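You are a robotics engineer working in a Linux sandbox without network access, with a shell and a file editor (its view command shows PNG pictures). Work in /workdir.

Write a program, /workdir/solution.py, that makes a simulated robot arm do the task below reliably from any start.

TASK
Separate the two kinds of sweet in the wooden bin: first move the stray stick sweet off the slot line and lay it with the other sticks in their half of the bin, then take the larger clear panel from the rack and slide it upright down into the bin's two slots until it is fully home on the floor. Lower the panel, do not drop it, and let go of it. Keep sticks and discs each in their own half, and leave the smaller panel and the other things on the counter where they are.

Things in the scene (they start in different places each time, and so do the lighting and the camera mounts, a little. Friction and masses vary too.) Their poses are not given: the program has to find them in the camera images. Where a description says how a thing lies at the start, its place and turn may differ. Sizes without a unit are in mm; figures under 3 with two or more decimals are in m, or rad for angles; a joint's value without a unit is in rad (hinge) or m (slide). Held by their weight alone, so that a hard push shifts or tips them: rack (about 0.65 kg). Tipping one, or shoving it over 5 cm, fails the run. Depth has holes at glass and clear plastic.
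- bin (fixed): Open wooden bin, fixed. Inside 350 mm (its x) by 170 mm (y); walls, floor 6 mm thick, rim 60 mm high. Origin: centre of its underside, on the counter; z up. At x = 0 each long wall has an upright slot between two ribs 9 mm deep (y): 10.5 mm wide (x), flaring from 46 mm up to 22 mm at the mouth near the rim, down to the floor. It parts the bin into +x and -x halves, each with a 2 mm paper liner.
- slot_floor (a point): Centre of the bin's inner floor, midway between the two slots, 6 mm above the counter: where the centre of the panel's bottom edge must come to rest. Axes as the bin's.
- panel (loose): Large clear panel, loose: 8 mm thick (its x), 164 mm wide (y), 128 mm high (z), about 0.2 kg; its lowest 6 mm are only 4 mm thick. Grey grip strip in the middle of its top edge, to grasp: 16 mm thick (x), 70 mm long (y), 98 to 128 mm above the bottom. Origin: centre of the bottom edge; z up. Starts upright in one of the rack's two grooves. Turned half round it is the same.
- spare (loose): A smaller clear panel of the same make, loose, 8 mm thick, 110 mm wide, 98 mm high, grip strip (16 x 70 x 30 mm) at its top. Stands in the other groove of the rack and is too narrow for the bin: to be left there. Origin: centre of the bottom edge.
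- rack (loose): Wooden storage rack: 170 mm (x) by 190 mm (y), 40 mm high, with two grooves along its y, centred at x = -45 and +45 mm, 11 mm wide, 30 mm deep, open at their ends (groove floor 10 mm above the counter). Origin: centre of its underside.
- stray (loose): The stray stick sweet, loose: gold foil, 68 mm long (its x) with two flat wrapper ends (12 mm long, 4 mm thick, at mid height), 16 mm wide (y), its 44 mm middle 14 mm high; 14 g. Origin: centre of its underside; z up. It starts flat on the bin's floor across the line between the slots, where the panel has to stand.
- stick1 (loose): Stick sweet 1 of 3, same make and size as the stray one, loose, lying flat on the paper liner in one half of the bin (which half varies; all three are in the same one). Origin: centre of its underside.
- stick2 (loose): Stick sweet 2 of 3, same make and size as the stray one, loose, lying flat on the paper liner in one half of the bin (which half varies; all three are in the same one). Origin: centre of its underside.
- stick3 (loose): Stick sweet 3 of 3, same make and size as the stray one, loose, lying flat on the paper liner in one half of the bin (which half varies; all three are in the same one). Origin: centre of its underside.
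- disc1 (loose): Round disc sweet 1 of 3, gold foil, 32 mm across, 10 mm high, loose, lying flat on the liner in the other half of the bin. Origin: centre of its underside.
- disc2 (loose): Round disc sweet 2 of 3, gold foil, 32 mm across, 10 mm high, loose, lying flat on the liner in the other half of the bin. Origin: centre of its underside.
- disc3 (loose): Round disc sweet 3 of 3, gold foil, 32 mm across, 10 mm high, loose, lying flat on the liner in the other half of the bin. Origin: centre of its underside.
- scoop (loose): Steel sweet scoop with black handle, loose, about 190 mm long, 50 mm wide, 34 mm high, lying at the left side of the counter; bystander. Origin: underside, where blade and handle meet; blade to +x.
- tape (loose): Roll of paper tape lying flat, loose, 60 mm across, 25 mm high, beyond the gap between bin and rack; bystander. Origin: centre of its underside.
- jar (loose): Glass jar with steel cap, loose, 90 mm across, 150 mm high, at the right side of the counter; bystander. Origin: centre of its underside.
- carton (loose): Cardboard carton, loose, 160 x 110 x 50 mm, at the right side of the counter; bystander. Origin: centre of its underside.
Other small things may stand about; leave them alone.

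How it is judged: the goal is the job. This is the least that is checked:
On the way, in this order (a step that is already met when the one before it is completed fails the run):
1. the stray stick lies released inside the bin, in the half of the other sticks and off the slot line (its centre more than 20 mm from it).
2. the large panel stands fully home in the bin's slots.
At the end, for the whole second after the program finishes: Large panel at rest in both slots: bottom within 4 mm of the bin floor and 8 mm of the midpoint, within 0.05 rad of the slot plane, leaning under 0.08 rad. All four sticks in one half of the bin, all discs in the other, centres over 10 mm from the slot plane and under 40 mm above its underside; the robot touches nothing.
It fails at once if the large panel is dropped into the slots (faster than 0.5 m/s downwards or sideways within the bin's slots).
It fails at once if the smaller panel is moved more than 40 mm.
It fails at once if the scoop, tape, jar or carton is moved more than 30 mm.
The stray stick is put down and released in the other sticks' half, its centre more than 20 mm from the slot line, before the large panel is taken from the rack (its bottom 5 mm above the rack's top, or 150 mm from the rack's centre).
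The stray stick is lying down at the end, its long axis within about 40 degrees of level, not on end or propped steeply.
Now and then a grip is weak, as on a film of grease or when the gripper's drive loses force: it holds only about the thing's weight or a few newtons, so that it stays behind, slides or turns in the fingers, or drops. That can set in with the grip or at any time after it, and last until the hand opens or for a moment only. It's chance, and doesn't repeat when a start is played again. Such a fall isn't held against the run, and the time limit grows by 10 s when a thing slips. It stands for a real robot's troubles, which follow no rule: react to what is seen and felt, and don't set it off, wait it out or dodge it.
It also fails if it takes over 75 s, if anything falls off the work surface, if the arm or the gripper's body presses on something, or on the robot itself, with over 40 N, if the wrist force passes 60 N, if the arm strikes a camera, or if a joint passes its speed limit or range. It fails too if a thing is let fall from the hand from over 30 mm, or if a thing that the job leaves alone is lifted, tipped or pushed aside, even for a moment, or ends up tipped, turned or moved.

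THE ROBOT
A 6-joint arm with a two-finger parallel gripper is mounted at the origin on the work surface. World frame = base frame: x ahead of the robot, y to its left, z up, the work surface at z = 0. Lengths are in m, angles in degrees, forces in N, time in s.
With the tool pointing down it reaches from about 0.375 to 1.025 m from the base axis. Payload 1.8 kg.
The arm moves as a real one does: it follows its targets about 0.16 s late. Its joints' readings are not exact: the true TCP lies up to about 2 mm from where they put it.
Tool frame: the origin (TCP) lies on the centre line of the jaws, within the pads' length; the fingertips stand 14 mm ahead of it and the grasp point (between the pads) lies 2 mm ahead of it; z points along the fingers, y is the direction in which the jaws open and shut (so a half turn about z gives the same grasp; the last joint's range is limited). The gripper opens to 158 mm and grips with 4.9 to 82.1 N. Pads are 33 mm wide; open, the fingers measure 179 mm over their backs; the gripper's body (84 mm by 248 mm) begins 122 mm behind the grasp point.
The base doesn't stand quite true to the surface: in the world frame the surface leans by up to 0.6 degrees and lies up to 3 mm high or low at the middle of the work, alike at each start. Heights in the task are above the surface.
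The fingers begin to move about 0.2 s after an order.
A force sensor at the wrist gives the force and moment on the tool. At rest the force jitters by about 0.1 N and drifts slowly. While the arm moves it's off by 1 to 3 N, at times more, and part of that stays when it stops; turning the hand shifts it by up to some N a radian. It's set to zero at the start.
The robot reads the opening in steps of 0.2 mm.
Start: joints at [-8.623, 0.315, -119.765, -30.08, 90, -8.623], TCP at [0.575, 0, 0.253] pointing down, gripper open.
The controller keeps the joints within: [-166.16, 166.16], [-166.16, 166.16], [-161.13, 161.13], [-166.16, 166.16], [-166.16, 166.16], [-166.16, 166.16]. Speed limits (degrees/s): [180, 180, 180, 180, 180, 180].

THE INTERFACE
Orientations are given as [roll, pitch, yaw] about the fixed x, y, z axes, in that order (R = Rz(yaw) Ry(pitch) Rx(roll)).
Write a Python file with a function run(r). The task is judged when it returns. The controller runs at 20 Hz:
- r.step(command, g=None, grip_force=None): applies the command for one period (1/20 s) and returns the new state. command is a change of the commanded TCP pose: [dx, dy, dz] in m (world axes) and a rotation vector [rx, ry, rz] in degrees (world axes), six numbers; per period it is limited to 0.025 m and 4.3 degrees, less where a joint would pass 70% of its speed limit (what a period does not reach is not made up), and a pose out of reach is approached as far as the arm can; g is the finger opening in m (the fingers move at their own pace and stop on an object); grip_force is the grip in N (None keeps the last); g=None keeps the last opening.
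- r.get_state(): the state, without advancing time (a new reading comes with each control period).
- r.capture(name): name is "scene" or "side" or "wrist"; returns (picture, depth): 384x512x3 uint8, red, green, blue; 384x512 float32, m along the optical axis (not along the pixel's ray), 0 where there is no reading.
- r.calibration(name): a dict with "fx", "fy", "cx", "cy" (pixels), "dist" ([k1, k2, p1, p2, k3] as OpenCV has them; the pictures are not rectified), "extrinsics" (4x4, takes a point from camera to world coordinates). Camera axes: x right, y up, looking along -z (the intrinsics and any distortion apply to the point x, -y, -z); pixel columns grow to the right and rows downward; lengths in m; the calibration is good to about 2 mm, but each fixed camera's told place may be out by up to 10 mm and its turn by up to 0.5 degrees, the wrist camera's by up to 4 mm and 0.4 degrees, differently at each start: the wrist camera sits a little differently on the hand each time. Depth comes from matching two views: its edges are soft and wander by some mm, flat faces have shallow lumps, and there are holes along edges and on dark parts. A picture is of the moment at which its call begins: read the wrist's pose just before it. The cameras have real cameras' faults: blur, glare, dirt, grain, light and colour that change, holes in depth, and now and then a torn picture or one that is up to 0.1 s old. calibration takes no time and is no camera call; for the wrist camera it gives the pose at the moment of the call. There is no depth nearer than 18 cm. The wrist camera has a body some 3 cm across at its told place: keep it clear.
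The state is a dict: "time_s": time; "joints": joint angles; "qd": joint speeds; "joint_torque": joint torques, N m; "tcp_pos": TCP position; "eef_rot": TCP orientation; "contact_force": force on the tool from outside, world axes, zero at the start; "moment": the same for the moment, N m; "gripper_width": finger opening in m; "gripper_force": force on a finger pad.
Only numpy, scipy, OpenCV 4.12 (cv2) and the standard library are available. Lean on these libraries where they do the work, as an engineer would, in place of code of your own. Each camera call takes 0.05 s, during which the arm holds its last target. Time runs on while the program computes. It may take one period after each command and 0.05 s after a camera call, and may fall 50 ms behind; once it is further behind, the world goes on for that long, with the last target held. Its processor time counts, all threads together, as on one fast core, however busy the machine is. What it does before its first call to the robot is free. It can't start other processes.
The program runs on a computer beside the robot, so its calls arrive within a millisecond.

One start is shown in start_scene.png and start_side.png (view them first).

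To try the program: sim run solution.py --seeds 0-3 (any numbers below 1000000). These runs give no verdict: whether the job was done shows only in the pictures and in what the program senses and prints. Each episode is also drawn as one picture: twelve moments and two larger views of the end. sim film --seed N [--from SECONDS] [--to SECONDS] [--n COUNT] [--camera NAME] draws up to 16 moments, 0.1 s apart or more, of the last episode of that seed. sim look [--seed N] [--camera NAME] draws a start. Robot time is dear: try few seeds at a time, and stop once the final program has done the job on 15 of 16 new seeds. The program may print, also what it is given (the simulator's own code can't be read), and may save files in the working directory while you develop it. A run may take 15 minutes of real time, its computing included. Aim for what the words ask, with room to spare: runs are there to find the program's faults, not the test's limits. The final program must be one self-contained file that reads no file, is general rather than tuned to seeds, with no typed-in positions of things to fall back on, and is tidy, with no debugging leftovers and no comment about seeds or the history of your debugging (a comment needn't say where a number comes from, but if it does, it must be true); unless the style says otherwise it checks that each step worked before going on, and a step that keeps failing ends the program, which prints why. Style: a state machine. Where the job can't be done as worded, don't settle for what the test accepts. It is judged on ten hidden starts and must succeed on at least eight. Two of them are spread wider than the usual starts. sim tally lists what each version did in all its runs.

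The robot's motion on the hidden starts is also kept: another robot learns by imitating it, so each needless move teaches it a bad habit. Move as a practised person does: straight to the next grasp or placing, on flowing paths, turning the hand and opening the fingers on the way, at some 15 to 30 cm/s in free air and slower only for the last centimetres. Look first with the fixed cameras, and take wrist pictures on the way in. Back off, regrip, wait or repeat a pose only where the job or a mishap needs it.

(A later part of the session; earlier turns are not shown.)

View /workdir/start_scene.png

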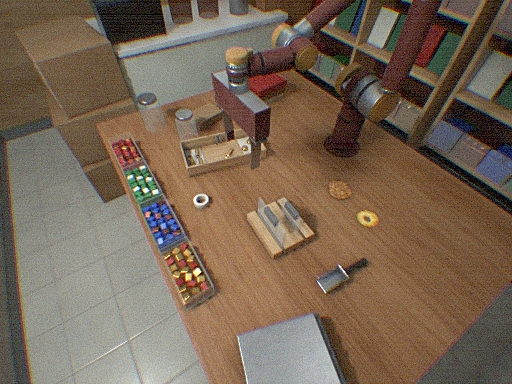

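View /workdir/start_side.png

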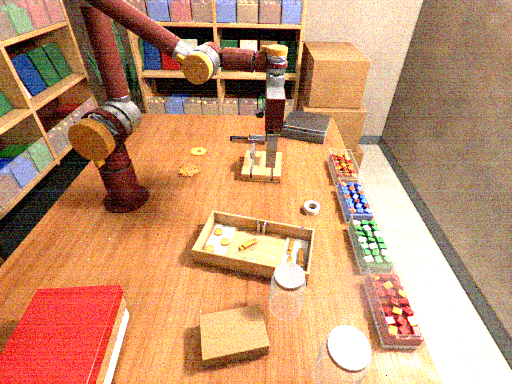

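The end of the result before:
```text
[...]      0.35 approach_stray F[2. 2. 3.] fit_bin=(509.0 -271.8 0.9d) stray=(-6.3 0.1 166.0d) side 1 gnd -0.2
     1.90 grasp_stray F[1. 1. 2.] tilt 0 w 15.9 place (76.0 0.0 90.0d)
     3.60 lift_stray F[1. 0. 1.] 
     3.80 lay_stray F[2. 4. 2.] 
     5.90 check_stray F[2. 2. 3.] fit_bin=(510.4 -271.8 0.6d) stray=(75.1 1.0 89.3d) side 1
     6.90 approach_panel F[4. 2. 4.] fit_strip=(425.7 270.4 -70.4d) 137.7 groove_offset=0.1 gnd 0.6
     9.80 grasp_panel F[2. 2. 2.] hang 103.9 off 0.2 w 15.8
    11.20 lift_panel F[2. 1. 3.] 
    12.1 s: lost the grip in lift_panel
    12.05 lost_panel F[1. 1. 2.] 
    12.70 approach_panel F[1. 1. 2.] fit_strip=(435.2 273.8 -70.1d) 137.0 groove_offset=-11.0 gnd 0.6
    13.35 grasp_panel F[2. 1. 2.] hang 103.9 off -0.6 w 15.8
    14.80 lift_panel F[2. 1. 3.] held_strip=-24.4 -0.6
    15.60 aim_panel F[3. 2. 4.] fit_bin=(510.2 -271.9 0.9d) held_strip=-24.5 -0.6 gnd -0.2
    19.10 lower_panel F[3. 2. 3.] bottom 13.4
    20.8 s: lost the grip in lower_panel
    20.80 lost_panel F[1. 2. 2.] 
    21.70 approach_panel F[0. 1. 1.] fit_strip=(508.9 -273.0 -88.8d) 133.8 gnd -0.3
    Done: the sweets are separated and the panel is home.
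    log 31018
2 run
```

```bash
cd /workdir; sed -n '1,60p' solution.py; sed -n '/^class Arm/,$p' solution.py; awk 'length>112' solution.py; python3 - <<'E'
import re
s=open('/workdir/solution.py').read()
for n in set(re.findall(r'\b[A-Z][A-Z_]{2,}\b',s))|set(re.findall(r'def (\w+)',s)):
    if len(re.findall(r'\b'+n+r'\b',s))<2: print('unused',n)
E
```

```text
"""Lay the stray stick sweet with the other sticks, then slide the large panel into the bin's slots.

Everything is found in depth pictures: roughly with the fixed cameras, finely with the wrist
camera on the way in.  The job is a state machine (class Job).  Lengths are in m, angles in rad.
Places are given in the counter's frame (z = 0 on the counter); a flat pose is (x, y, yaw).
"""
import itertools

import cv2
import numpy as np
from scipy.spatial.transform import Rotation

cv2.setNumThreads(1)

# The robot
PERIOD = 0.05
START_TCP = np.array([0.575, 0.0, 0.253])   # the controller's first target, pointing down
SHOULDER_OFFSET = 0.086                     # sideways distance from the base axis to the arm's plane
LAST_JOINT_RANGE = np.radians(157)
LEAST_REACH = 0.385
SWAY = 0.003                                # towards the base, for a moment, when the hand starts upwards
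SENSOR_BACK = 0.227                         # moments are read about a point this far behind the TCP
TIP = 0.014                                 # fingertips ahead of the TCP
PAD_HALF_WIDTH = 0.0165
PAD_HEEL = -0.030                           # tool z at which the pads stand out from the fingers
FINGER = 0.0105                             # thickness
BODY_HALF = np.array([0.042, 0.124])
BODY_START = 0.120                          # behind the TCP

# The things
WALL = np.array([0.178, 0.088])             # centre lines of the bin's walls
RIM, FLOOR = 0.060, 0.006
STICK_HALF = np.array([0.034, 0.008])
RACK_HALF = np.array([0.085, 0.095])
RACK_TOP, GROOVE_X, GROOVE_FLOOR = 0.040, 0.045, 0.010
PANEL_HEIGHT, PANEL_HALF_WIDTH = 0.128, 0.082
PANEL_FOOT = 0.006                          # height of its thin lower edge
SPARE_TOP, SPARE_HALF_WIDTH = 0.108, 0.055
STRIP_LENGTH, GRIP_WIDTH = 0.070, 0.016     # stick and grip strip are equally thick

# The way of working
SPEED, ACCELERATION = 0.30, 0.9             # peaks in free air
GENTLE = 0.33                               # acceleration in tight places: a harder one makes the hand sway
TURN_SPEED, LAST_JOINT_SPEED = np.radians(80), np.radians(110)
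CREEP = 0.010                               # speed at which things are touched
WIDE, STICK_OPEN, STICK_RELEASE, PANEL_LOOK, PANEL_OPEN = 0.158, 0.032, 0.024, 0.090, 0.040
STICK_FORCE, PANEL_FORCE = 15.0, 70.0       # firm, so that a caught corner does not turn the panel
STICK_GRASP_Z = FLOOR + 0.003 + TIP
STICK_LIFT = 0.022
PANEL_HANG = 0.104                          # from the TCP down to the held panel's bottom edge
STICK_LOOK_Z, PANEL_LOOK_Z = 0.21, 0.215
TRIES = 5


class Failure(Exception):
    """The job cannot go on."""


class Slipped(Exception):
    """The held thing has left the fingers."""
class Arm:
    """Moves the hand by smooth strokes that add up, so that overlapping ones make one flowing path.

    A hand pose is (x, y, z, yaw, tilt about the tool's x axis) in the counter's frame.
    """

    def __init__(self, robot, origin, axes):
        self.robot, self.origin, self.axes = robot, origin, axes
        self.sent_pos, self.sent_rot = START_TCP.copy(), hand_rotation(0, 0)
        self.target = np.r_[(START_TCP - origin) @ axes, 0, 0]
        self.trim = np.zeros(3)
        self.strokes = []       # [change, periods done, periods in all]
        self.opening, self.grip = None, None
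        self.watch = None       # called after every period
        self.state = robot.get_state()

    @staticmethod
    def share(done, total):
        t = np.clip(done / total, 0, 1)
        return t * t * (3 - 2 * t)

    @property
    def goal(self):
        return self.target + sum(change * (1 - self.share(done, n)) for change, done, n in self.strokes)

    @property
    def pos(self):
        return (self.state["tcp_pos"] - self.origin) @ self.axes

    @property
    def yaw(self):
        turns = np.round((self.target[3] - np.radians(self.state["eef_rot"][2])) / (2 * np.pi))
        return np.radians(self.state["eef_rot"][2]) + 2 * np.pi * turns

    @property
    def force(self):
        return self.state["contact_force"] @ self.axes

    @property
    def wrench(self):
        return np.r_[self.force, self.state["moment"] @ self.axes]

    @property
    def width(self):
        return self.state["gripper_width"]

    @property
    def grip_is_weak(self):
        return self.state["gripper_force"] < 0.85 * self.grip

    def fingers(self, opening):
        self.opening = opening

    @staticmethod
    def duration(start, goal, speed, acceleration):
        change = goal - start
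        distance = np.linalg.norm(change[:3])
        last_joint = change[3] - base_angle(goal) + base_angle(start)
        return max(1.5 * distance / speed, np.sqrt(6 * distance / acceleration),
                   1.5 * np.hypot(*change[3:]) / TURN_SPEED, 1.5 * abs(last_joint) / LAST_JOINT_SPEED, 0.2)

    def move(self, flat=None, z=None, tilt=None, speed=SPEED, acceleration=ACCELERATION, delay=0.0, least=0.0):
        """Add a stroke from the present goal to a new one; returns the seconds until it ends."""
        start = self.goal
        goal = start.copy()
        if flat is not None:
            goal[[0, 1, 3]] = flat
        if z is not None:
            goal[2] = z
        if tilt is not None:
            goal[4] = tilt
        periods = int(np.ceil(max(self.duration(start, goal, speed, acceleration), least) / PERIOD))
        waits = int(round(max(delay, 0) / PERIOD))
        self.strokes.append([goal - start, -waits, periods])
        return (waits + periods) * PERIOD

    def counter_sway(self):
        """Lean outwards for a moment, so that a hand that starts upwards now goes straight up."""
        angle = base_angle(self.target)
        lean = SWAY * np.array([np.cos(angle), np.sin(angle), 0, 0, 0])
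        self.strokes += [[lean, -1, 4], [-lean, -6, 8]]

    def rise(self, z):
        """Up to height z, the first centimetres gently."""
        self.counter_sway()
        self.move(z=self.goal[2] + 0.02, acceleration=GENTLE)
        return self.move(z=z, delay=0.3)

    def sink(self, z, delay=0.0):
        """Down to height z, the last centimetres gently."""
        seconds = self.move(z=min(z + 0.015, self.goal[2]), delay=delay)
        return self.move(z=z, acceleration=GENTLE, delay=seconds - 0.3)

    def brake(self):
        """Replace all strokes by a short run-out."""
        before = self.target.copy()
        self.tick()
        self.strokes = [[3 * (self.target - before), 4, 10]]

    def halt(self):
        """Drop all strokes and hold the height that the hand has reached."""
        self.strokes = []
        self.target[2] = self.pos[2]

    def tick(self, nudge=(0, 0, 0)):
        for stroke in self.strokes:
            change, done, n = stroke
            self.target += change * (self.share(done + 1, n) - self.share(done, n))
            stroke[1] += 1
        self.strokes = [stroke for stroke in self.strokes if stroke[1] < stroke[2]]
        self.target[:3] += nudge
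        shift = self.axes @ (self.target[:3] + self.trim) + self.origin - self.sent_pos
        wanted = Rotation.from_matrix(self.axes) * hand_rotation(*self.target[3:])
        spin = (wanted * self.sent_rot.inv()).as_rotvec(degrees=True)
        shift *= 0.024 / max(np.linalg.norm(shift), 0.024)
        spin *= 4.2 / max(np.linalg.norm(spin), 4.2)
        self.sent_pos += shift
        self.sent_rot = Rotation.from_rotvec(spin, degrees=True) * self.sent_rot
        self.state = self.robot.step(np.r_[shift, spin], self.opening, self.grip)
        if self.watch:
            self.watch()

    def run(self, seconds):
        for _ in range(int(round(seconds / PERIOD))):
            self.tick()

    def until(self, condition, patience=0.6):
        """Go on until the condition holds; False if it still does not, a while after the last stroke."""
        while not condition():
            if not self.strokes:
                patience -= PERIOD
                if patience < 0:
                    return False
            self.tick()
        return True

    def above_goal(self, tolerance):
        goal = self.goal
        return (np.linalg.norm(self.pos[:2] - goal[:2]) < tolerance
                and abs(self.yaw - goal[3]) < 6 * tolerance)

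    def line_up(self, tolerance):
        """Go on until the hand is straight above its goal, making up for any steady error."""
        for _ in range(TRIES):
            if self.until(lambda: self.above_goal(tolerance)):
                return
            self.trim[:2] += np.clip(self.goal[:2] - self.pos[:2], -0.02, 0.02)
        raise Failure("the arm does not reach its goal")

    def descend(self, limit):
        """Finish the strokes and arrive; stop and return False if the hand is pushed up harder than `limit`."""
        rest = self.force[2]
        self.until(lambda: self.force[2] - rest > limit
                   or (not self.strokes and abs(self.pos[2] - self.target[2]) < 0.001))
        if self.force[2] - rest > limit:
            self.halt()
            return False
        return True

    def close(self, grip):
        """Close the fingers; True if they have stopped on something as thick as a stick or the strip."""
        self.opening, self.grip = 0.0, grip
        self.run(0.25)
        for _ in range(20):
            before = self.width
            self.tick()
            if abs(self.width - before) < 0.0003 and self.width < GRIP_WIDTH + 0.006:
                break
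        return abs(self.width - GRIP_WIDTH) < 0.004

    def release(self, opening):
        self.watch = None
        self.fingers(opening)
        self.until(lambda: self.width > GRIP_WIDTH + 0.004, patience=1.0)

    def regrip(self, pose):
        """Break off a lift that has only just begun, let go and close again in the given pose."""
        watch, self.strokes = self.watch, []
        self.move(pose[[0, 1, 3]], z=pose[2], least=0.3)
        self.release(GRIP_WIDTH + 0.012)
        self.descend(limit=6.0)
        if not self.close(self.grip):
            raise Slipped
        self.watch = watch


# ---------------------------------------------------------------- the job

class Job:
    """The state machine: each state is a method that returns the next state, or None when all is done."""

    def __init__(self, robot):
        self.robot = robot
        self.cameras = Cameras(robot)
        self.arm = None
        self.bin = None             # pose of the bin
        self.floor = None           # floor map from the first pictures
        self.side = None            # sign of the bin's x in the sticks' half
        self.stray = None           # pose of the stray stick in the bin's frame
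        self.others = None          # floor cells taken by the other sweets
        self.tall = None            # points of things that the gripper's body could strike
        self.strip = None           # pose of the large panel's grip strip, yaw along it
        self.groove = None          # where that strip was at the start
        self.spare = None           # the same for the small panel
        self.strip_top = GROOVE_FLOOR + PANEL_HEIGHT
        self.in_rack = True
        self.hang = PANEL_HANG      # from the TCP down to the held panel's bottom edge
        self.offsets = []           # readings of the tool x of the held panel's middle
        self.weakened = False       # whether the force on the pads has dipped since the panel was gripped
        self.catch = None           # force and moment with which the panel was last stopped
        self.ground = 0.0           # z of the counter where the hand is working
        self.trouble = ""           # the last thing that went wrong

    def run(self):
        state, visits = self.survey, {}
        try:
            while state:
                name = state.__name__
                visits[name] = visits.get(name, 0) + 1
                if visits[name] > TRIES:
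                    raise Failure(f"{name} keeps failing ({self.trouble})")
                try:
                    state = state()
                except Slipped:
                    self.arm.watch = None
                    state = self.retry(f"lost the grip in {name}",
                                       self.lost_stray if "stray" in name else self.lost_panel)
            print("Done: the sweets are separated and the panel is home.")
        except Failure as why:
            print(f"Stopped: {why}.")

    def retry(self, trouble, state):
        self.trouble = trouble
        print(f"{self.robot.get_state()['time_s']:.1f} s: {trouble}")
        return state

    # ---- helpers

    def look(self):
        return self.cameras.view("wrist", self.bin)

    def look_at_bin(self, tolerance):
        """A wrist picture in which the bin stands where it was last seen, so is neither old nor torn."""
        for _ in range(2 * TRIES):
            view = self.look()
            pose = fit_bin(view, self.bin)
            if pose is not None:
                shift = np.linalg.norm(pose[:2] - self.bin[:2])
                self.bin = pose
                if shift < tolerance and self.note_ground(view, pose):
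                    return view
            self.arm.run(0.1)
        raise Failure("the bin is not seen from the wrist")

    def note_ground(self, view, xy):
        """Take the counter's height here from a picture; False if it is too far off to be true."""
        ground = view.ground(xy)
        resting = not self.arm.strokes and abs(self.arm.pos[2] - self.arm.target[2]) < 0.001
        if abs(ground) > 0.003 and not resting:
            return False
        self.ground = ground
        return True

    def watch_stick(self):
        if self.arm.width < GRIP_WIDTH - 0.005:
            raise Slipped

    def watch_panel(self):
        self.watch_stick()
        self.weakened |= self.arm.grip_is_weak

    def slots(self, yaw):
        """The pose midway between the slots, yaw along the slot line and near the given one."""
        return np.r_[self.bin[:2], nearest_yaw(self.bin[2] + np.pi / 2, yaw)]

    def find_stray(self, floor):
        """The stick in a floor map that is not one of the other sweets, or None."""
        match = BIN_FLOOR.match([np.where(self.others, np.minimum(floor, 0), floor)], STICK_TEMPLATES)
        score, guess = BIN_FLOOR.best(match, ~self.others)
        return refine_stick(np.where(self.others, 0, floor), guess) if score > 0.45 else None

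    def sort_sweets(self, floor):
        """From a floor map of the untouched bin: the stray stick, the sticks' half, the other sweets."""
        x = BIN_FLOOR.xy[..., 0]
        match = BIN_FLOOR.match([floor], STICK_TEMPLATES)
        self.stray = refine_stick(floor, BIN_FLOOR.best(match, abs(x) < 0.075)[1])
        self.side = max((-1, 1), key=lambda side: BIN_FLOOR.best(match, side * x > 0.09)[0])
        solid = cv2.morphologyEx(np.uint8(floor > 0), cv2.MORPH_OPEN, np.ones((3, 3)))
        own = (abs(into(self.stray, BIN_FLOOR.xy)) < STICK_HALF + 0.008).all(axis=-1)
        self.others = (solid > 0) & ~own

    def place_for_stray(self):
< truncated lines 353-375 >
...e gripper beside the stray stick")

    def stray_is_placed(self):
        x = self.side * self.stray[0]
        return (x > max(0.03, self.side * self.place_for_stray()[0] - 0.02)
                and x - STICK_HALF[0] * abs(np.cos(self.stray[2])) > 0.015)

    def head_for_strip(self):
        arm = self.arm
        self.strip[2] = choose_yaw(arm.goal[3], [self.strip, self.slots(0)])
        arm.fingers(PANEL_LOOK)
        seconds = arm.move(self.strip)
        arm.move(z=PANEL_LOOK_Z - 0.03, delay=seconds - 0.4, least=1.0)

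    def measure_hang(self, view):
        """See how the panel hangs in the hand; returns how far it has slid down."""
        held = held_strip(view)
        if held is None:
            return 0.0
        slid = held[0] + PANEL_HEIGHT - self.hang
        self.hang += slid
        self.offsets.append(held[1])
        return slid

    def panel_bottom(self):
        """Height of the held panel's bottom edge above the counter."""
        return self.arm.pos[2] - self.hang - self.ground

    def panel_is_home(self, strip):
        return (self.strip_top < FLOOR + PANEL_HEIGHT + 0.002
                and np.linalg.norm(strip[:2] - self.bin[:2]) < 0.012)

    def carry_height(self):
        """Height of the panel's bottom edge on its way: over the rim, and over the small panel if need be."""
        start = self.arm.goal[[0, 1, 3]]
        end = self.slots(choose_yaw(start[2], [self.slots(0)]))
        along = np.linspace(-PANEL_HALF_WIDTH, PANEL_HALF_WIDTH, 12)
        swept = np.array([compose(pose, [x, 0, 0]) for pose in np.linspace(start, end, 40) for x in along])
        crosses = box(into(self.spare, swept), SPARE_HALF_WIDTH + 0.025, 0.035).any()
        return (SPARE_TOP if crosses else RIM) + 0.04

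    # ---- states

    def survey(self):
        """Find the bin, the sweets and the two panels from the start pose."""
        views = self.cameras.calibrate()
        points = np.vstack([view.points for view in views])
        bin_score, guess = COUNTER.best(COUNTER.match([COUNTER.layer(points, 0.042, 0.07)], BIN_TEMPLATES))
        layers = [COUNTER.layer(points, 0.028, 0.052), COUNTER.layer(points, 0.085, 0.145)]
        rack_score, rack = COUNTER.best(COUNTER.match(layers, RACK_TEMPLATES))
        fits = [(view, pose) for view in views if (pose := fit_bin(view, guess)) is not None]
        if bin_score < 0.4 or rack_score < 0.8 or not fits:
            return self.retry("the bin or the rack is not seen", self.survey)

        self.bin = fits[-1][1]
        in_bin = np.vstack([into(pose, view.points[view.points[:, 2] < 0.2]) for view, pose in fits])
        self.floor = floor_map(in_bin)
        self.sort_sweets(self.floor)
        self.tall = np.vstack([into(pose, tall_things(view.points)) for view, pose in fits])

        high = points[(points[:, 2] > SPARE_TOP + 0.012) & (points[:, 2] < self.strip_top + 0.007)]
        high = into(rack, high)
        high = high[box(high, 0.07, 0.07)]
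        if len(high) < 8:
            return self.retry("the large panel is not seen", self.survey)
        groove = np.sign(np.median(high[:, 0])) * GROOVE_X
        self.strip = compose(rack, [groove, np.median(high[:, 1]), np.pi / 2])
        self.groove = self.strip.copy()
        self.spare = compose(rack, [-groove, 0, np.pi / 2])
        self.arm = Arm(self.robot, self.cameras.origin, self.cameras.axes)
        return self.approach_stray

    def approach_stray(self):
        """Go above the stray stick, turning on the way, and look into the bin through the open fingers."""
        arm = self.arm
        grasp = compose(self.bin, self.stray)
        grasp[2] = choose_yaw(arm.goal[3], [grasp, self.slots(0), self.strip, self.slots(0)])
        seconds = arm.move(grasp)
        arm.move(z=STICK_LOOK_Z - 0.03, least=seconds + 0.7)
        arm.line_up(0.004)
        for _ in range(TRIES):
            view = self.look_at_bin(tolerance=0.0035)
            floor = floor_map(into(self.bin, view.points))
            if self.floor is not None:
                floor += (1 - abs(floor)) ** 2 * self.floor
                self.sort_sweets(floor)
            stray = self.find_stray(floor)
            if stray is not None:
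                untouched, self.stray, self.floor = self.floor is not None, stray, None
                if untouched or not self.stray_is_placed():
                    return self.grasp_stray
                self.head_for_strip()
                return self.approach_panel
            arm.run(0.15)
        raise Failure("the stray stick is not seen in the bin")

    def grasp_stray(self):
        arm = self.arm
        grasp = compose(self.bin, self.stray)
        grasp[2] = nearest_yaw(grasp[2], arm.goal[3])
        if abs(base_angle(grasp) - grasp[2]) > LAST_JOINT_RANGE + 0.08:
            grasp[2] = choose_yaw(arm.goal[3], [grasp])
        tilt = self.tilt_for(np.r_[self.stray[:2], grasp[2] - self.bin[2]])
        lean = hand_rotation(grasp[2], tilt).apply([0, 0, 1])[:2]
        grasp[:2] -= lean * (STICK_GRASP_Z - FLOOR - 0.007)
        z = self.ground + STICK_GRASP_Z + (STICK_OPEN / 2 + FINGER / 2) * abs(np.sin(tilt))
        arm.fingers(STICK_OPEN)
        seconds = arm.move(grasp, tilt=tilt, least=0.5)
        crowded = (np.linalg.norm(self.tall[:, :2] - self.stray[:2], axis=1) < 0.11).any()
        arm.sink(z, delay=max(seconds - 0.55, 0.4 if crowded else 0.0))
        arm.until(lambda: arm.pos[2] < z + 0.03)
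        if not arm.descend(limit=6.0) and arm.pos[2] > z + 0.005:
            return self.retry("the fingers met something above the stray stick", self.lost_stray)
        if not arm.close(STICK_FORCE):
            return self.retry("the stray stick is not between the fingers", self.lost_stray)
        arm.watch = self.watch_stick
        return self.lift_stray

    def lift_stray(self):
        arm = self.arm
        grasp = arm.goal
        arm.move(z=grasp[2] + STICK_LIFT, least=0.5)
        arm.run(0.2)
        if arm.grip_is_weak:
            arm.regrip(grasp)
            return self.retry("the grip on the stray stick was weak", self.lift_stray)
        return self.lay_stray

    def lay_stray(self):
        """Carry the stick in a low arc to its place beside the others and let go of it on the floor."""
        arm = self.arm
        place = compose(self.bin, self.place_for_stray())
        place[2] = choose_yaw(arm.goal[3], [place, self.strip, self.slots(0)])
        seconds = arm.move(place, tilt=0.0)
        arm.move(z=arm.goal[2] - STICK_LIFT + 0.001, delay=seconds - 0.25, least=0.6)
        arm.run(seconds)
        arm.descend(limit=5.0)
        arm.release(STICK_RELEASE)
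        return self.check_stray

    def check_stray(self):
        """Set off for the rack, and see on the way up that the stick lies in its half."""
        arm = self.arm
        arm.rise(PANEL_LOOK_Z + 0.02)
        arm.until(lambda: arm.pos[2] > STICK_GRASP_Z + 0.008)
        arm.fingers(PANEL_LOOK)
        arm.until(lambda: arm.pos[2] > RIM + TIP)
        self.head_for_strip()
        arm.until(lambda: arm.pos[2] > 0.12)
        for _ in range(TRIES):
            view = self.look()
            pose = fit_bin(view, self.bin)
            stray = None if pose is None else self.find_stray(floor_map(into(pose, view.points)))
            if stray is not None:
                self.stray = stray
                if self.stray_is_placed():
                    return self.approach_panel
                return self.retry("the stray stick is not in its half", self.lost_stray)
            arm.run(0.1)
        return self.retry("the stray stick is not seen in its half", self.lost_stray)

    def lost_stray(self):
        """Open the hand and rise, to look for the stick again."""
        arm = self.arm
        arm.brake()
        arm.fingers(max(arm.width, STICK_RELEASE))
        arm.rise(STICK_LOOK_Z)
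        arm.until(lambda: arm.pos[2] > 0.13)
        arm.fingers(WIDE)
        arm.move(tilt=0.0)
        arm.until(lambda: arm.width > WIDE / 2)
        return self.approach_stray

    def approach_panel(self):
        """Arrive above the grip strip and measure it on the way down."""
        arm = self.arm
        arm.line_up(0.002)
        for tolerance in np.linspace(0.005, 0.02, 2 * TRIES):
            view = self.look()
            found = fit_strip(view, self.strip, tolerance)
            if found and self.note_ground(view, self.strip):
                strip, self.strip_top = found
                if self.in_rack:
                    aside = groove_offset(view, strip)
                else:
                    aside = into(strip, self.bin[:2])[1]
                    if self.panel_is_home(strip):
                        return None
                # A leaning panel is gripped above its foot, so that the closing fingers stand it up.
                lean = aside - np.clip(aside, -0.002, 0.002)
                self.strip = compose(strip, [0, lean, 0])
                arm.fingers(PANEL_OPEN + 2 * abs(lean))
                return self.grasp_panel
            arm.run(0.1)
        raise Failure("the large panel stands neither in its groove nor in the slots")

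    def grasp_panel(self):
        arm = self.arm
        bottom = self.ground + self.strip_top - PANEL_HEIGHT
        arm.move(self.strip, least=0.4)
        arm.sink(bottom + PANEL_HANG)
        arm.until(lambda: arm.pos[2] < self.strip_top + TIP + 0.01)
        if not arm.descend(limit=7.0):
            return self.retry("the fingers met something above the grip strip", self.lost_panel)
        if not arm.close(PANEL_FORCE):
            return self.retry("the grip strip is not between the fingers", self.lost_panel)
        self.hang = arm.pos[2] - bottom
        self.offsets = [into(np.r_[arm.pos[:2], arm.yaw], self.strip[:2])[0]]
        arm.watch = self.watch_panel
        return self.lift_panel if self.in_rack else self.lower_panel

    def lift_panel(self):
        """Draw the panel straight out of its groove, and see before leaving that it is held firmly."""
        arm = self.arm
        grasp, self.weakened = arm.goal, False
        arm.counter_sway()
        arm.move(z=self.carry_height() + self.hang, acceleration=GENTLE)
        arm.run(0.2)
        if arm.grip_is_weak:
            arm.regrip(grasp)
            return self.retry("the grip on the panel was weak", self.lift_panel)
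        arm.until(lambda: self.panel_bottom() > RACK_TOP - 0.012)
        slid = self.measure_hang(self.look())
        # A short slide is harmless if it came with a dip in the grip force, and that is over.
        if arm.grip_is_weak or slid > (0.015 if self.weakened else 0.003):
            arm.brake()
            arm.run(0.4)
            return self.retry("the panel is not held firmly", self.lower_panel)
        if slid > 0.003:
            arm.move(z=arm.goal[2] + slid)
        return self.carry_panel

    def carry_panel(self):
        """Bring the panel above the slots."""
        arm = self.arm
        clear = max(RACK_TOP + 0.025, arm.goal[2] - self.hang - 0.045)
        arm.until(lambda: arm.target[2] - self.hang > clear)
        self.in_rack = False
        seconds = arm.move(self.slots(choose_yaw(arm.goal[3], [self.slots(0)])))
        arm.move(z=RIM + 0.025 + self.hang, delay=seconds - 0.3, least=0.9)
        return self.aim_panel

    def aim_panel(self):
        """Measure the slots and the held panel in one picture, and bring the panel to the slots' mouth."""
        arm = self.arm
        arm.line_up(0.002)
        self.measure_hang(self.look_at_bin(tolerance=0.002))
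        arm.move(compose(self.slots(arm.goal[3]), [-np.median(self.offsets), 0, 0]), least=0.3)
        arm.move(z=self.ground + RIM + self.hang, acceleration=GENTLE)
        arm.until(lambda: all(n - done < 3 for _, done, n in arm.strokes))
        return self.lower_panel

    def lower_panel(self):
        """Lower the panel until it rests, in the slots or back in its groove, yielding to their sides."""
        arm = self.arm
        mouth, seat = (RACK_TOP, GROOVE_FLOOR) if self.in_rack else (RIM, FLOOR)
        wrenches, speed = [arm.wrench], 0.0
        while True:
            bottom = arm.target[2] - self.hang - self.ground
            self.catch = arm.wrench - np.median(wrenches[-40:], axis=0)
            if self.catch[2] > (3.0 if bottom < seat + 0.004 else 4.5) or bottom < seat - 0.006:
                break
            wrenches.append(arm.wrench)
            entering = self.panel_bottom() > mouth - PANEL_FOOT - 0.002
            wanted = 0.016 if entering else np.clip(5 * (bottom - seat - 0.001), CREEP, 0.06)
            speed = min(wanted, speed + 0.015)
            give = 2e-5 * (self.catch[:2] - np.clip(self.catch[:2], -2.0, 2.0))
            arm.tick([*np.clip(give, -0.0004, 0.0004), -speed * PERIOD])
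        arm.halt()
        arm.tick([0, 0, 0.0005])
        if self.panel_bottom() > seat + 0.007:
            self.measure_hang(self.look())
            if self.panel_bottom() > seat + 0.007:
                return self.retry("the panel is caught on its way down", self.free_panel)
        return self.release_panel

    def free_panel(self):
        """Ease the caught panel up and shift it: towards its groove, or away from the corner that caught."""
        arm = self.arm
        hand = arm.goal[[0, 1, 3]]
        arm.counter_sway()
        arm.move(z=arm.goal[2] + 0.007, least=0.4)
        arm.run(0.3)
        if self.in_rack:
            shift = [0, groove_offset(self.look(), hand), 0]
        else:
            force = self.catch[:3]
            moment = self.catch[3:] - np.cross([0, 0, -SENSOR_BACK - self.hang], force)
            lever = np.array([-moment[1], moment[0]]) @ turn(hand[2]) / force[2]
            shift = [-0.003 * np.sign(lever[0]), 0, 0]
        arm.run(arm.move(compose(hand, shift), least=0.3) + 0.2)
        return self.lower_panel

    def release_panel(self):
        """Let go and rise, to see where the panel stands."""
        arm = self.arm
        arm.release(PANEL_LOOK)
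        if not self.in_rack:
            self.strip = self.slots(arm.goal[3])
        arm.rise(PANEL_LOOK_Z - 0.02)
        arm.until(lambda: arm.pos[2] > PANEL_LOOK_Z - 0.03)
        return self.approach_panel

    def lost_panel(self):
        """Open the hand and rise, to look for the panel in the groove or the slots below."""
        arm = self.arm
        to_rack, to_bin = (np.linalg.norm(arm.pos[:2] - pose[:2]) for pose in (self.groove, self.bin))
        arm.brake()
        if min(to_rack, to_bin) > 0.06:
            raise Failure("the panel has fallen over on the way, and cannot be picked up lying flat")
        self.in_rack = to_rack < to_bin
        self.strip = self.groove.copy() if self.in_rack else self.slots(arm.goal[3])
        arm.release(PANEL_LOOK)
        arm.rise(PANEL_LOOK_Z)
        arm.until(lambda: arm.pos[2] > PANEL_LOOK_Z - 0.04)
        self.head_for_strip()
        return self.approach_panel


def run(r):
    Job(r).run()
unused BORDER_CONSTANT
```

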